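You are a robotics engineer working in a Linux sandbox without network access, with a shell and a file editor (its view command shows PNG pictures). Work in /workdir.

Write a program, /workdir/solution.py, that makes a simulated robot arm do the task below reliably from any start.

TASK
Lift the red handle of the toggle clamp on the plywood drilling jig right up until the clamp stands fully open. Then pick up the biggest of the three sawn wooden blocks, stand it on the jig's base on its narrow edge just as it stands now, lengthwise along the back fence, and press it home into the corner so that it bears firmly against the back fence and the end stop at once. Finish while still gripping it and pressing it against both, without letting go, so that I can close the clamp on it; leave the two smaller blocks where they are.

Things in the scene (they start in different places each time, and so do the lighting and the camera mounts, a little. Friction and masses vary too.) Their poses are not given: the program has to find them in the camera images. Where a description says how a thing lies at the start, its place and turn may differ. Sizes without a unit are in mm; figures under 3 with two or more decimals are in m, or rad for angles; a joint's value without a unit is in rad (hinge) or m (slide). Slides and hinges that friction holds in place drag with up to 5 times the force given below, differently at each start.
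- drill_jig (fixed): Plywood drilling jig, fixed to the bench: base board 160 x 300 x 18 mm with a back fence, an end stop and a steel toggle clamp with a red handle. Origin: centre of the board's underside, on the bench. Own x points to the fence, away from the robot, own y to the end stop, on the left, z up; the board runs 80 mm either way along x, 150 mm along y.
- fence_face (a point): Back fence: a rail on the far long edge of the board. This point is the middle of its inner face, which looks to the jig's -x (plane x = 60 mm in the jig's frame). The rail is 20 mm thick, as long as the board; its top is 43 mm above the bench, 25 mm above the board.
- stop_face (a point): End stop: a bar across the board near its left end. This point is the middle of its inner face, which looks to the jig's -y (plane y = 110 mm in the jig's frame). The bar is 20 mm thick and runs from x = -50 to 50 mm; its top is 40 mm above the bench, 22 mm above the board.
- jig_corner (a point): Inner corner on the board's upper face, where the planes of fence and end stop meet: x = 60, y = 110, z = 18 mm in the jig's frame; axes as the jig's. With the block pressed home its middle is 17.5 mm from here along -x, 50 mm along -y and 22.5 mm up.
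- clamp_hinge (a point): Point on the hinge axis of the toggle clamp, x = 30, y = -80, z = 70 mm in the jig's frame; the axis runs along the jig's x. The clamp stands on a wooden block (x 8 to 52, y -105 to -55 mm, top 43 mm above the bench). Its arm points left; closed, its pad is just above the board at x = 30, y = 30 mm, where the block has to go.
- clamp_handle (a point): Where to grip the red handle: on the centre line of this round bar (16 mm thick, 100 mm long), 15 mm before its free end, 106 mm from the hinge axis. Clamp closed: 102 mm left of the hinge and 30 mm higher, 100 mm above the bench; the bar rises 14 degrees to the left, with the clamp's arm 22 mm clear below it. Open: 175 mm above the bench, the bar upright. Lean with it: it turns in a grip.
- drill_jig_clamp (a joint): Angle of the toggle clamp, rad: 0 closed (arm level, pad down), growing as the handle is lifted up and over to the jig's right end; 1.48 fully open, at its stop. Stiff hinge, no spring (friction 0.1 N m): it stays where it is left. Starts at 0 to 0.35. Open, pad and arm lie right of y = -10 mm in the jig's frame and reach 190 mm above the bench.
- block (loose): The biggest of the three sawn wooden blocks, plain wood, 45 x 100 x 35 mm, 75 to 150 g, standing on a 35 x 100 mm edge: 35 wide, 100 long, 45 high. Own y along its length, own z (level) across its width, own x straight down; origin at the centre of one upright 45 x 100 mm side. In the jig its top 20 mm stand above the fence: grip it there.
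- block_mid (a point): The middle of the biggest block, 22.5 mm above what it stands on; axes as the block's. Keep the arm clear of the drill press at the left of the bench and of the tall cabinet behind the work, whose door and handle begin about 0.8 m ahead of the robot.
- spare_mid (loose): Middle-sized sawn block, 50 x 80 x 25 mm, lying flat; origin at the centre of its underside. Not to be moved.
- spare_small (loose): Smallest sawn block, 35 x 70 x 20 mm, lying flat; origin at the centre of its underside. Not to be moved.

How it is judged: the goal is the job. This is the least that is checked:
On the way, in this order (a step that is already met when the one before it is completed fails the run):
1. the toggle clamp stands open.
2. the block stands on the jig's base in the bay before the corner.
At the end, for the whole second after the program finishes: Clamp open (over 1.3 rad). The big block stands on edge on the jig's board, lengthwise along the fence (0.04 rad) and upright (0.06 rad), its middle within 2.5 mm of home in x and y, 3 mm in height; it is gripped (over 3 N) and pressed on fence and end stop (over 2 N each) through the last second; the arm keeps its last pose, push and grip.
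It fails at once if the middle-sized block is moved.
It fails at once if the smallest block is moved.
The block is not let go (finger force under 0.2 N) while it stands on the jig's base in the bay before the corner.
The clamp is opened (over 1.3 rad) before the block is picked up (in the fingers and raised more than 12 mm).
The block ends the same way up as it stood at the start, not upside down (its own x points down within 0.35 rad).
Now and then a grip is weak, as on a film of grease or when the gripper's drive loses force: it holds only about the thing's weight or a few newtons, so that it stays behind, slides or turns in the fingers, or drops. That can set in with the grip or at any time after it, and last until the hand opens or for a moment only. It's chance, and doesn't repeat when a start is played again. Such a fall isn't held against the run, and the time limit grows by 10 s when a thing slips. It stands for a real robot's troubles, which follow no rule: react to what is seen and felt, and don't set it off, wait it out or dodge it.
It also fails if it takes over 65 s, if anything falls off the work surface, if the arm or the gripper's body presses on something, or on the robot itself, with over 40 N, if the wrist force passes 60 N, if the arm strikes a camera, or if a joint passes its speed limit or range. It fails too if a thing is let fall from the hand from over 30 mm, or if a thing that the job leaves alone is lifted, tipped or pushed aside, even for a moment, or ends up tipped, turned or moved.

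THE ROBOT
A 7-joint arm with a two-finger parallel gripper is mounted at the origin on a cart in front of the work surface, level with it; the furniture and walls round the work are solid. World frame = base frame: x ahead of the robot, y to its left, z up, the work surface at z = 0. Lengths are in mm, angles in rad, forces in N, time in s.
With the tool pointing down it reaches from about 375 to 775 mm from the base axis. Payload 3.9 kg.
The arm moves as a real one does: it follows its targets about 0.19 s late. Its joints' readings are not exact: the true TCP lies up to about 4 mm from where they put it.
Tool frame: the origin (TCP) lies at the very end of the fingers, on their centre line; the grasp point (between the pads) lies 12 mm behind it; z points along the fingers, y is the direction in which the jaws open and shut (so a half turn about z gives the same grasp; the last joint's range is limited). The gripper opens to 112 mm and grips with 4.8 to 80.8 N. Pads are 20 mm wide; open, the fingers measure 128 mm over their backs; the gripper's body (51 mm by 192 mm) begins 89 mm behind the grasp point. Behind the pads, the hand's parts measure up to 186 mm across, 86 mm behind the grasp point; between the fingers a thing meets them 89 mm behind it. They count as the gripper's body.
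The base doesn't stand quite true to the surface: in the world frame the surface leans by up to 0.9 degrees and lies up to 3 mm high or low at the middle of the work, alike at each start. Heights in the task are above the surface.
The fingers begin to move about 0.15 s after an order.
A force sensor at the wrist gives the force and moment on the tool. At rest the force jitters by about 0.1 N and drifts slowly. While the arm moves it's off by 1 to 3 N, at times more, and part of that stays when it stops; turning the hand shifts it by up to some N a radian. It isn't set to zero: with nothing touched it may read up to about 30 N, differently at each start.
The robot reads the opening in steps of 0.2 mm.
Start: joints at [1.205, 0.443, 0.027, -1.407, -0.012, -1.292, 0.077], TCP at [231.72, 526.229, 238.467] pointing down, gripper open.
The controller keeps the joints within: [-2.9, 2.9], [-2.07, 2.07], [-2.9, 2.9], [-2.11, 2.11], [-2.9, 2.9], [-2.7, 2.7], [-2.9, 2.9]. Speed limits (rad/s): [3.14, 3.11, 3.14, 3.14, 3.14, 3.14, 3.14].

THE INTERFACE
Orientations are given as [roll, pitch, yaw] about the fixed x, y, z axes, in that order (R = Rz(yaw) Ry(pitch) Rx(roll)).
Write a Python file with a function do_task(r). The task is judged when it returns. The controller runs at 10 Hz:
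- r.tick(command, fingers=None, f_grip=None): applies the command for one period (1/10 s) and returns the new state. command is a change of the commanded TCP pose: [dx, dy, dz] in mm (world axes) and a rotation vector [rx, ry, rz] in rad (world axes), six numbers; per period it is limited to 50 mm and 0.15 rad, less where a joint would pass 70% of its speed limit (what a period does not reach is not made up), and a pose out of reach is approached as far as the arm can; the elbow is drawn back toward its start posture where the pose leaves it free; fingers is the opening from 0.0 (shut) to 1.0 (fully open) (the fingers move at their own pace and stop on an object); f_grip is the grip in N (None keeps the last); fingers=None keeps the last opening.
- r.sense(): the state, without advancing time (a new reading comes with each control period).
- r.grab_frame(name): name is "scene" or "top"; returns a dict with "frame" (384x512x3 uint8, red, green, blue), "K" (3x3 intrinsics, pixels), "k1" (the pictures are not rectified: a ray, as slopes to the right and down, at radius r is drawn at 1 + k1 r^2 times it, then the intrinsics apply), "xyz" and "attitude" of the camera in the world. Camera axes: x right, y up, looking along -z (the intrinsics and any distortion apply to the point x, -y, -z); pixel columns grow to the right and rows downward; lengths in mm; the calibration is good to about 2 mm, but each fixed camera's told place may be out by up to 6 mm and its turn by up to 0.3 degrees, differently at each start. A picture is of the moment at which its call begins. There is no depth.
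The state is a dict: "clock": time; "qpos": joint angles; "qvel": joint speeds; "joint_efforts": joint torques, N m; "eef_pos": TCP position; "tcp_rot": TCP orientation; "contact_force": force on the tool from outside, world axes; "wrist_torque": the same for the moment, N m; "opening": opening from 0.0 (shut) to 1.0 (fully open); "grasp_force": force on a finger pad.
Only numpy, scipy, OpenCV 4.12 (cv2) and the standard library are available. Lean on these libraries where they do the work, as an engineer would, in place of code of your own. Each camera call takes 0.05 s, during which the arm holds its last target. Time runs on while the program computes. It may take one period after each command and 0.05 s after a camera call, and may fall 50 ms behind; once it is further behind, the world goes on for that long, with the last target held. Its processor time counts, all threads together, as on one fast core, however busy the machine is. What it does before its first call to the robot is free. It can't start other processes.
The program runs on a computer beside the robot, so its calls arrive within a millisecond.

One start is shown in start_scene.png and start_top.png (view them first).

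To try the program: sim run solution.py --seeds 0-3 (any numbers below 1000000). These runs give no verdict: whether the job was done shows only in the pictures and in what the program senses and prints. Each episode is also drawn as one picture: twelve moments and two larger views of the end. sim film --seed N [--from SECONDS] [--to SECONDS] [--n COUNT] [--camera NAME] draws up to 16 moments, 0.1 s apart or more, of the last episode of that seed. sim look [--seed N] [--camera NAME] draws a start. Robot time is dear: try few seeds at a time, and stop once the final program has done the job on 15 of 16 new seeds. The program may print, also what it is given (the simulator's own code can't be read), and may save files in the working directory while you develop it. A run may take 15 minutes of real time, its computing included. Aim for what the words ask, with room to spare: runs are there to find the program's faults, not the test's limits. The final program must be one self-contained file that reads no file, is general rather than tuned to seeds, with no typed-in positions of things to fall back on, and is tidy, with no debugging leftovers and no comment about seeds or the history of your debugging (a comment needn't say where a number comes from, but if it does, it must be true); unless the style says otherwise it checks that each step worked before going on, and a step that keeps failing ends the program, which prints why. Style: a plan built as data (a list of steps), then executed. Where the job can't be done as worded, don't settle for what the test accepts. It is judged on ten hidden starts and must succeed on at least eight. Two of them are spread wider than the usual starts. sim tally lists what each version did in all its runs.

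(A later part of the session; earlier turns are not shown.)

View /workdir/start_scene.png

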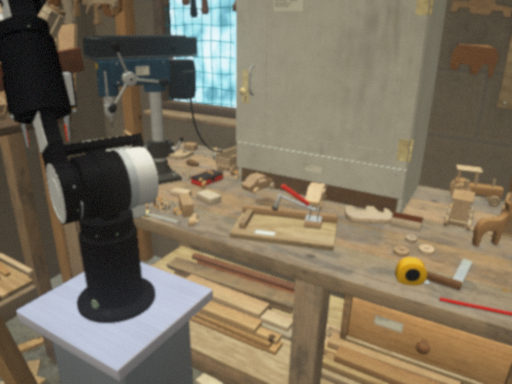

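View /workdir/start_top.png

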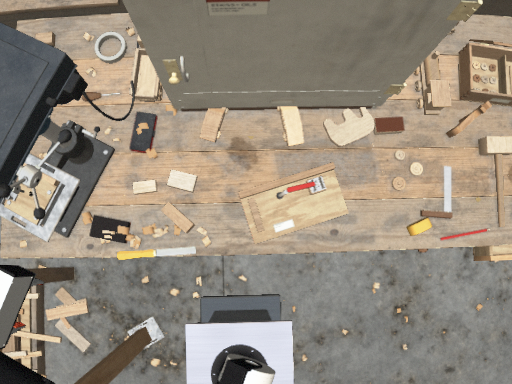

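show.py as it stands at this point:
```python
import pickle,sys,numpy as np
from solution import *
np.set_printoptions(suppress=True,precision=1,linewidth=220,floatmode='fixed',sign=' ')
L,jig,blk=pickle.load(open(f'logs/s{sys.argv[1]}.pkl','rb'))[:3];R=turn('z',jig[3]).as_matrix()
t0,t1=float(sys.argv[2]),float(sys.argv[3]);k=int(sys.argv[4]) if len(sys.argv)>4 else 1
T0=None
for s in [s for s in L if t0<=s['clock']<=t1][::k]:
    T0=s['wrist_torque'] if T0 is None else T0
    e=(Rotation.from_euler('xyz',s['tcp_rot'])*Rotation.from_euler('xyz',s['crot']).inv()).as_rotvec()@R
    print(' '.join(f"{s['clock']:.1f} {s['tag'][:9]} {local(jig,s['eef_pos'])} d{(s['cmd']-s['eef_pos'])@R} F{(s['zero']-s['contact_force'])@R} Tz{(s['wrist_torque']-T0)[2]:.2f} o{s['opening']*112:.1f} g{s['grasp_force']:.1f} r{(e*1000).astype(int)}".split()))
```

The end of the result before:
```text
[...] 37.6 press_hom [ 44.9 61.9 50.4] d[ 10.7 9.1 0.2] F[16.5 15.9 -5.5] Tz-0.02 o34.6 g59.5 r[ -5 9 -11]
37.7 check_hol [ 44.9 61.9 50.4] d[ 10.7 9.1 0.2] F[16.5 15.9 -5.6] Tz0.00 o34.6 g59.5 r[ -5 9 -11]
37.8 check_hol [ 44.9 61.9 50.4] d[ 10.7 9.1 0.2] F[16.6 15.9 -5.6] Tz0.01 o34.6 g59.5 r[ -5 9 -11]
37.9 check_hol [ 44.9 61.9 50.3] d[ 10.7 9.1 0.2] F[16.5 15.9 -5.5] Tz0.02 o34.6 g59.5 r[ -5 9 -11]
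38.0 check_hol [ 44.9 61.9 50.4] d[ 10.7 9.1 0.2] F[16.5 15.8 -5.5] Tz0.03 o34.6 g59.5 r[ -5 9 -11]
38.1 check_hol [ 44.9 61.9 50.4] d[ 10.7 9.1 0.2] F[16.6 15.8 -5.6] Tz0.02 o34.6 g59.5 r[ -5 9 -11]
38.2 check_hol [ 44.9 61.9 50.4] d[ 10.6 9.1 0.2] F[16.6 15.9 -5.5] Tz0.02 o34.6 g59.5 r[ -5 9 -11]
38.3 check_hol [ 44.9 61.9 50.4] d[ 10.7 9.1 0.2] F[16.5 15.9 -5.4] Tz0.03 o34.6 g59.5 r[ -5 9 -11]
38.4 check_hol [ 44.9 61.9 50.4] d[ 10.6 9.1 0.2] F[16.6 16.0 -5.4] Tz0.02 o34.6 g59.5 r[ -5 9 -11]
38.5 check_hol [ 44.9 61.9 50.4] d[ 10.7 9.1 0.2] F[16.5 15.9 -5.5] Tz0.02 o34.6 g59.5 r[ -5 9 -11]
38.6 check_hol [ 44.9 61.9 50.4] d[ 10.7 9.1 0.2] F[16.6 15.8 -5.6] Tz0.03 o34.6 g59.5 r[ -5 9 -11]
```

```bash
cd /workdir; python3 show.py 19 20 27 2;  python3 show.py 19 43 55 2; ls pics
```

View /workdir/pics/film_28_19.png

```text
20.1 feel_bloc [ 43.6 367.3 118.8] d[ 1.9 17.4 -3.8] F[-0.2 -0.2 1.6] Tz0.00 o0.5 g0.0 r[-7 -1 6]
20.3 feel_bloc [ 45.4 382.2 113.9] d[ 0.1 2.4 -17.6] F[ 0.5 -0.3 0.0] Tz0.00 o0.5 g0.0 r[ 0 -1 1]
20.5 feel_bloc [ 48.7 385.5 95.7] d[ -3.2 -0.8 -28.2] F[-1.3 -1.0 -0.7] Tz-0.01 o0.5 g0.0 r[ 3 -5 -3]
20.7 feel_bloc [ 46.0 384.7 69.7] d[-0.5 -0.1 -7.7] F[ 0.7 -0.1 1.8] Tz0.01 o0.5 g0.0 r[ 0 1 -1]
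20.9 feel_bloc [ 45.8 385.1 63.5] d[-0.3 -0.5 -1.5] F[-0.2 -0.2 -0.1] Tz-0.01 o0.5 g0.0 r[ 1 0 0]
21.1 feel_bloc [ 45.8 385.5 63.2] d[-0.3 -0.9 -1.2] F[-0.3 0.0 -0.2] Tz-0.02 o0.5 g0.0 r[ 2 0 0]
21.3 feel_bloc [ 45.6 385.8 63.2] d[-0.1 -1.1 -2.2] F[ 0.1 -0.0 0.1] Tz-0.00 o0.5 g0.0 r[ 2 0 0]
21.5 feel_bloc [ 45.2 385.9 61.3] d[ 0.3 -1.3 -2.3] F[ 0.2 0.2 0.4] Tz-0.01 o0.5 g0.0 r[ 2 0 1]
21.7 feel_bloc [ 45.2 386.1 59.4] d[ 0.3 -1.5 -2.4] F[ 0.2 0.2 0.2] Tz-0.01 o0.5 g0.0 r[ 2 0 1]
21.9 feel_bloc [ 45.2 386.2 57.5] d[ 0.4 -1.6 -2.5] F[-0.3 0.1 0.3] Tz0.00 o0.5 g0.0 r[ 2 0 1]
22.1 feel_bloc [ 45.6 385.2 55.5] d[-0.1 -0.5 -2.5] F[-0.0 0.1 0.5] Tz0.00 o0.5 g0.0 r[ 1 0 0]
22.3 feel_bloc [ 45.7 385.0 53.5] d[-0.1 -0.4 -2.5] F[-0.0 -0.2 0.2] Tz-0.00 o0.5 g0.2 r[ 1 0 0]
22.5 feel_bloc [ 46.2 385.2 53.0] d[-0.7 -0.6 -0.0] F[ 2.0 0.9 -10.9] Tz0.07 o0.5 g5.6 r[ 2 -1 0]
22.7 feel_bloc [ 46.2 385.2 53.0] d[-0.7 -0.6 6.0] F[ 1.9 0.9 -10.6] Tz0.07 o0.5 g5.5 r[ 2 -1 0]
22.9 feel_bloc [ 44.1 384.3 53.3] d[ 1.4 0.3 11.7] F[-0.6 0.0 -1.8] Tz-0.03 o0.5 g0.9 r[ 0 3 1]
23.1 grip_bloc [ 43.4 384.1 60.6] d[ 2.1 0.6 7.4] F[ 0.2 0.3 -0.8] Tz-0.01 o0.5 g0.0 r[-1 6 0]
23.3 grip_bloc [ 45.2 384.9 67.1] d[ 0.3 -0.3 0.9] F[-0.0 0.1 0.1] Tz-0.01 o14.0 g0.0 r[ 1 1 0]
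23.5 grip_bloc [ 45.4 385.0 68.2] d[ 0.1 -0.4 -0.2] F[-0.1 0.0 0.3] Tz-0.01 o38.8 g0.0 r[ 1 0 0]
23.7 grip_bloc [ 45.6 385.0 68.5] d[-0.1 -0.4 -1.3] F[-0.0 -0.2 0.3] Tz-0.01 o61.8 g0.0 r[ 1 0 0]
23.9 grip_bloc [ 45.6 385.0 68.5] d[-0.1 -0.4 -7.1] F[-0.2 -0.1 0.3] Tz-0.00 o63.9 g0.0 r[ 1 0 0]
24.1 grip_bloc [ 48.9 386.4 67.3] d[ -3.4 -1.8 -14.8] F[-0.4 0.1 0.0] Tz-0.02 o63.9 g0.0 r[ 5 -8 -1]
24.3 grip_bloc [ 47.0 385.2 54.9] d[ -1.5 -0.6 -11.1] F[-0.2 -0.1 0.7] Tz0.00 o63.9 g0.0 r[ 1 -3 0]
24.5 grip_bloc [ 46.0 384.8 44.6] d[-0.5 -0.2 -6.7] F[ 0.1 0.3 0.7] Tz-0.01 o63.9 g0.0 r[ 0 0 0]
24.7 grip_bloc [ 45.7 384.8 39.1] d[-0.2 -0.1 -2.0] F[-0.6 -0.4 0.9] Tz0.01 o63.9 g0.0 r[ 0 0 0]
24.9 grip_bloc [ 45.8 384.8 38.0] d[-0.2 -0.2 -0.9] F[-0.3 0.0 0.3] Tz0.00 o63.9 g0.0 r[ 0 0 0]
25.1 grip_bloc [ 45.7 384.9 37.8] d[-0.2 -0.3 -0.7] F[-0.1 -0.1 0.0] Tz-0.01 o63.9 g0.0 r[ 1 0 0]
25.3 grip_bloc [ 45.7 384.9 37.8] d[-0.2 -0.3 -0.7] F[ 0.0 -0.1 0.1] Tz0.00 o61.3 g0.0 r[ 1 0 0]
25.5 grip_bloc [ 45.7 384.9 37.8] d[-0.2 -0.3 -0.7] F[ 0.1 -0.1 0.1] Tz-0.00 o46.9 g0.0 r[ 1 0 0]
25.7 grip_bloc [ 45.7 385.0 37.7] d[-0.1 -0.4 -0.6] F[ 0.1 -0.3 -0.0] Tz-0.00 o36.9 g0.0 r[ 1 0 0]
25.9 grip_bloc [ 45.7 385.0 37.7] d[-0.1 -0.3 -0.6] F[ 0.1 0.0 0.0] Tz-0.01 o35.0 g8.0 r[ 1 0 0]
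26.1 grip_bloc [ 45.7 385.0 37.8] d[-0.2 -0.3 -0.7] F[-0.2 -0.3 -1.7] Tz-0.02 o34.8 g27.4 r[ 1 0 0]
26.3 recover_b [ 45.7 385.0 37.8] d[-0.2 -0.4 -0.7] F[-0.1 -0.2 -1.7] Tz-0.01 o34.8 g27.3 r[ 1 0 0]
26.5 recover_b [ 45.7 385.0 37.8] d[-0.2 -0.4 -0.7] F[-0.0 -0.3 -1.6] Tz-0.01 o34.8 g27.3 r[ 1 0 0]
26.7 recover_b [ 45.7 385.0 37.8] d[-0.2 -0.4 -0.7] F[ 0.0 -0.3 -1.5] Tz-0.02 o34.8 g27.3 r[ 1 0 0]
26.9 recover_b [ 45.6 385.1 37.8] d[-0.1 -0.5 -0.7] F[-0.1 0.3 -1.5] Tz-0.01 o34.8 g27.3 r[ 1 0 0]
43.1 carry_blo [ 31.1 96.6 101.2] d[ -1.1 -22.4 -4.3] F[-0.2 0.6 -0.0] Tz0.00 o34.6 g59.9 r[ 2 -8 91]
43.3 carry_blo [ 30.4 78.7 101.1] d[ -1.0 -18.6 -4.2] F[ 0.3 0.5 0.6] Tz-0.01 o34.6 g59.9 r[ 3 -8 74]
43.5 carry_blo [ 30.0 63.1 102.2] d[ -1.0 -11.9 -5.3] F[-0.5 0.9 0.0] Tz-0.04 o34.6 g59.9 r[ 3 -11 48]
43.7 carry_blo [ 29.3 53.5 101.6] d[-0.5 -5.5 -4.8] F[-0.2 0.7 0.0] Tz-0.04 o34.6 g59.9 r[ 1 -10 26]
43.9 set_block [ 28.5 49.6 97.1] d[ 0.3 -1.6 -0.3] F[ 0.2 0.5 0.4] Tz-0.04 o34.6 g59.9 r[-2 0 6]
44.1 set_block [ 30.4 49.1 97.4] d[-1.6 -1.1 -0.6] F[-0.2 0.7 -0.1] Tz-0.04 o34.6 g59.9 r[-2 0 1]
44.3 set_block [ 28.7 48.5 97.8] d[ 0.1 -0.5 -4.4] F[ 0.1 -0.5 0.0] Tz-0.04 o34.6 g59.9 r[-1 2 0]
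44.5 set_block [ 28.9 48.3 93.4] d[-0.1 -0.3 -7.0] F[-0.1 -0.1 0.2] Tz-0.05 o34.6 g59.9 r[-1 0 0]
44.7 set_block [ 28.9 48.3 86.4] d[-0.1 -0.3 -7.1] F[ 0.3 -0.3 -0.2] Tz-0.03 o34.6 g59.9 r[-1 0 0]
44.9 set_block [ 28.9 48.2 79.5] d[-0.1 -0.2 -7.1] F[-0.2 0.1 0.3] Tz-0.04 o34.6 g59.9 r[-1 0 0]
45.1 set_block [ 29.1 48.4 73.0] d[-0.3 -0.4 -7.6] F[ 0.2 0.3 0.2] Tz-0.03 o34.6 g59.9 r[-1 0 0]
45.3 set_block [ 29.5 48.5 67.0] d[-0.7 -0.5 -8.2] F[-0.3 -0.4 -0.0] Tz-0.04 o34.6 g59.9 r[ 0 -2 0]
45.5 set_block [ 29.6 48.6 61.8] d[-0.8 -0.6 -5.1] F[ 0.1 -0.0 0.1] Tz-0.05 o34.6 g59.9 r[ 0 -3 0]
45.7 set_block [ 29.2 48.4 58.0] d[-0.4 -0.4 -3.2] F[ 0.1 0.1 0.6] Tz-0.05 o34.6 g59.9 r[ 0 -1 0]
45.9 set_block [ 28.7 48.2 54.5] d[ 0.1 -0.2 -1.8] F[-0.3 -0.2 0.3] Tz-0.04 o34.6 g59.9 r[-1 1 0]
46.1 set_block [ 29.2 47.2 52.9] d[-0.4 0.8 -0.7] F[ 2.7 -0.9 -18.9] Tz-0.12 o34.6 g59.9 r[-4 2 0]
46.3 slide_to_ [ 29.8 47.0 53.0] d[ 1.0 1.2 -0.3] F[ 3.1 -0.5 -19.4] Tz-0.14 o34.6 g59.9 r[-4 1 0]
46.5 slide_to_ [ 31.3 46.8 52.9] d[ 1.5 1.6 0.3] F[ 3.7 -0.8 -23.1] Tz-0.16 o34.6 g59.9 r[-4 0 0]
46.7 slide_to_ [ 32.4 46.5 52.9] d[ 2.4 2.1 1.1] F[ 3.8 -1.8 -26.7] Tz-0.15 o34.6 g59.9 r[-4 0 0]
46.9 slide_to_ [ 33.6 46.6 53.0] d[ 3.2 2.4 1.9] F[ 3.1 0.6 -19.1] Tz-0.13 o34.6 g59.9 r[-5 1 0]
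47.1 slide_to_ [ 35.3 46.9 53.1] d[ 3.5 1.9 2.1] F[ 2.5 0.8 -15.9] Tz-0.10 o34.6 g59.9 r[-4 2 0]
47.3 slide_to_ [ 37.2 47.1 53.1] d[ 3.6 1.5 2.2] F[ 2.5 0.4 -14.5] Tz-0.09 o34.6 g59.9 r[-4 2 0]
47.5 slide_to_ [ 39.0 47.1 53.2] d[ 3.8 1.5 2.2] F[ 4.1 -0.5 -16.1] Tz-0.07 o34.6 g59.9 r[-4 3 0]
47.7 slide_to_ [ 39.2 47.0 53.2] d[ 5.6 1.7 2.4] F[ 8.5 -1.3 -19.9] Tz-0.08 o34.6 g60.0 r[-4 7 0]
47.9 slide_to_ [ 39.3 47.0 53.3] d[ 5.1 4.3 2.8] F[ 10.2 1.4 -17.2] Tz-0.16 o34.6 g60.0 r[-5 11 -1]
48.1 slide_to_ [ 39.3 48.1 53.6] d[ 4.4 5.8 2.6] F[ 11.5 4.3 -10.6] Tz-0.27 o34.6 g60.0 r[-7 12 -3]
48.3 slide_to_ [ 39.3 49.8 53.9] d[ 3.5 6.7 2.3] F[ 9.4 8.4 -6.2] Tz-0.32 o34.6 g60.0 r[-8 12 -4]
48.5 slide_to_ [ 39.3 50.1 54.6] d[ 3.2 9.0 1.6] F[ 4.9 13.4 -3.7] Tz-0.23 o34.6 g59.9 r[-11 10 -5]
48.7 press_hom [ 39.3 50.2 54.9] d[ 3.4 9.6 1.1] F[ 5.0 18.1 -4.5] Tz-0.20 o34.6 g59.9 r[-14 10 -5]
48.9 press_hom [ 39.3 50.2 54.9] d[ 3.5 7.8 1.0] F[ 6.2 16.7 -6.5] Tz-0.27 o34.6 g59.9 r[-14 10 -6]
49.1 press_hom [ 39.3 50.1 54.7] d[ 3.6 6.6 1.2] F[ 4.9 13.5 -6.1] Tz-0.33 o34.6 g59.9 r[-12 10 -6]
49.3 press_hom [ 39.3 50.0 54.6] d[ 3.7 6.1 1.3] F[ 5.0 11.5 -6.1] Tz-0.38 o34.6 g59.9 r[-11 11 -5]
49.5 press_hom [ 39.3 50.0 54.5] d[ 3.8 6.0 1.5] F[ 6.5 10.5 -7.1] Tz-0.39 o34.6 g59.9 r[-10 11 -4]
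49.7 press_hom [ 39.3 49.9 54.4] d[ 3.7 6.1 1.5] F[ 7.4 10.3 -7.6] Tz-0.36 o34.6 g59.9 r[-10 11 -4]
49.9 press_hom [ 39.3 49.9 54.4] d[ 3.5 6.1 1.5] F[ 6.4 10.8 -6.8] Tz-0.31 o34.6 g59.9 r[-10 11 -4]
50.1 press_hom [ 39.3 49.9 54.4] d[ 3.5 6.0 1.5] F[ 5.3 10.8 -5.7] Tz-0.26 o34.6 g59.9 r[-10 11 -4]
50.3 press_hom [ 39.3 49.9 54.3] d[ 4.8 7.1 1.6] F[ 9.6 11.3 -9.1] Tz-0.44 o34.6 g59.9 r[-10 11 -4]
50.5 press_hom [ 39.3 49.8 54.2] d[ 5.6 8.0 1.7] F[ 10.0 12.3 -11.3] Tz-0.43 o34.6 g59.9 r[-11 12 -5]
50.7 press_hom [ 39.3 49.8 54.0] d[ 6.3 8.6 1.9] F[ 9.5 13.2 -13.5] Tz-0.40 o34.6 g59.9 r[-12 13 -5]
50.9 press_hom [ 39.4 49.7 53.9] d[ 7.0 9.1 2.0] F[ 9.3 13.7 -16.1] Tz-0.42 o34.6 g59.9 r[-13 13 -6]
51.1 press_hom [ 39.4 49.7 53.9] d[ 7.8 9.3 2.2] F[ 9.9 14.5 -14.4] Tz-0.45 o34.6 g59.9 r[-13 15 -6]
51.3 press_hom [ 39.4 49.7 53.9] d[ 8.5 9.4 2.2] F[ 11.0 15.0 -12.8] Tz-0.45 o34.6 g59.9 r[-14 16 -7]
51.5 press_hom [ 39.4 49.7 54.0] d[ 9.0 9.4 2.2] F[ 12.6 14.7 -13.5] Tz-0.52 o34.6 g59.9 r[-14 17 -7]
51.7 press_hom [ 39.4 49.7 53.9] d[ 9.2 9.5 2.2] F[ 14.0 14.3 -15.7] Tz-0.62 o34.6 g59.9 r[-14 19 -7]
51.9 press_hom [ 39.4 49.7 54.0] d[ 9.3 9.8 2.4] F[ 14.6 14.0 -17.9] Tz-0.67 o34.6 g59.9 r[-14 20 -8]
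52.1 check_hol [ 39.4 49.7 53.9] d[ 9.3 9.8 2.4] F[ 15.1 13.8 -19.7] Tz-0.70 o34.6 g59.9 r[-15 20 -8]
52.3 check_hol [ 39.5 49.7 53.9] d[ 9.3 9.8 2.5] F[ 15.7 14.8 -16.2] Tz-0.70 o34.6 g59.9 r[-15 20 -8]
52.5 check_hol [ 39.5 49.6 53.9] d[ 9.3 9.8 2.5] F[ 16.0 14.8 -16.1] Tz-0.70 o34.6 g59.9 r[-15 21 -8]
52.7 check_hol [ 39.5 49.7 53.9] d[ 9.3 9.8 2.4] F[ 16.5 14.9 -15.5] Tz-0.70 o34.6 g59.9 r[-15 21 -8]
52.9 check_hol [ 39.4 49.6 53.9] d[ 9.3 9.8 2.4] F[ 17.1 14.9 -14.9] Tz-0.72 o34.6 g59.9 r[-15 21 -8]
film_25_0.png
film_26_19.png
film_27_0.png
film_28_19.png
film_29_14.png
look_1.png
look_2.png
```

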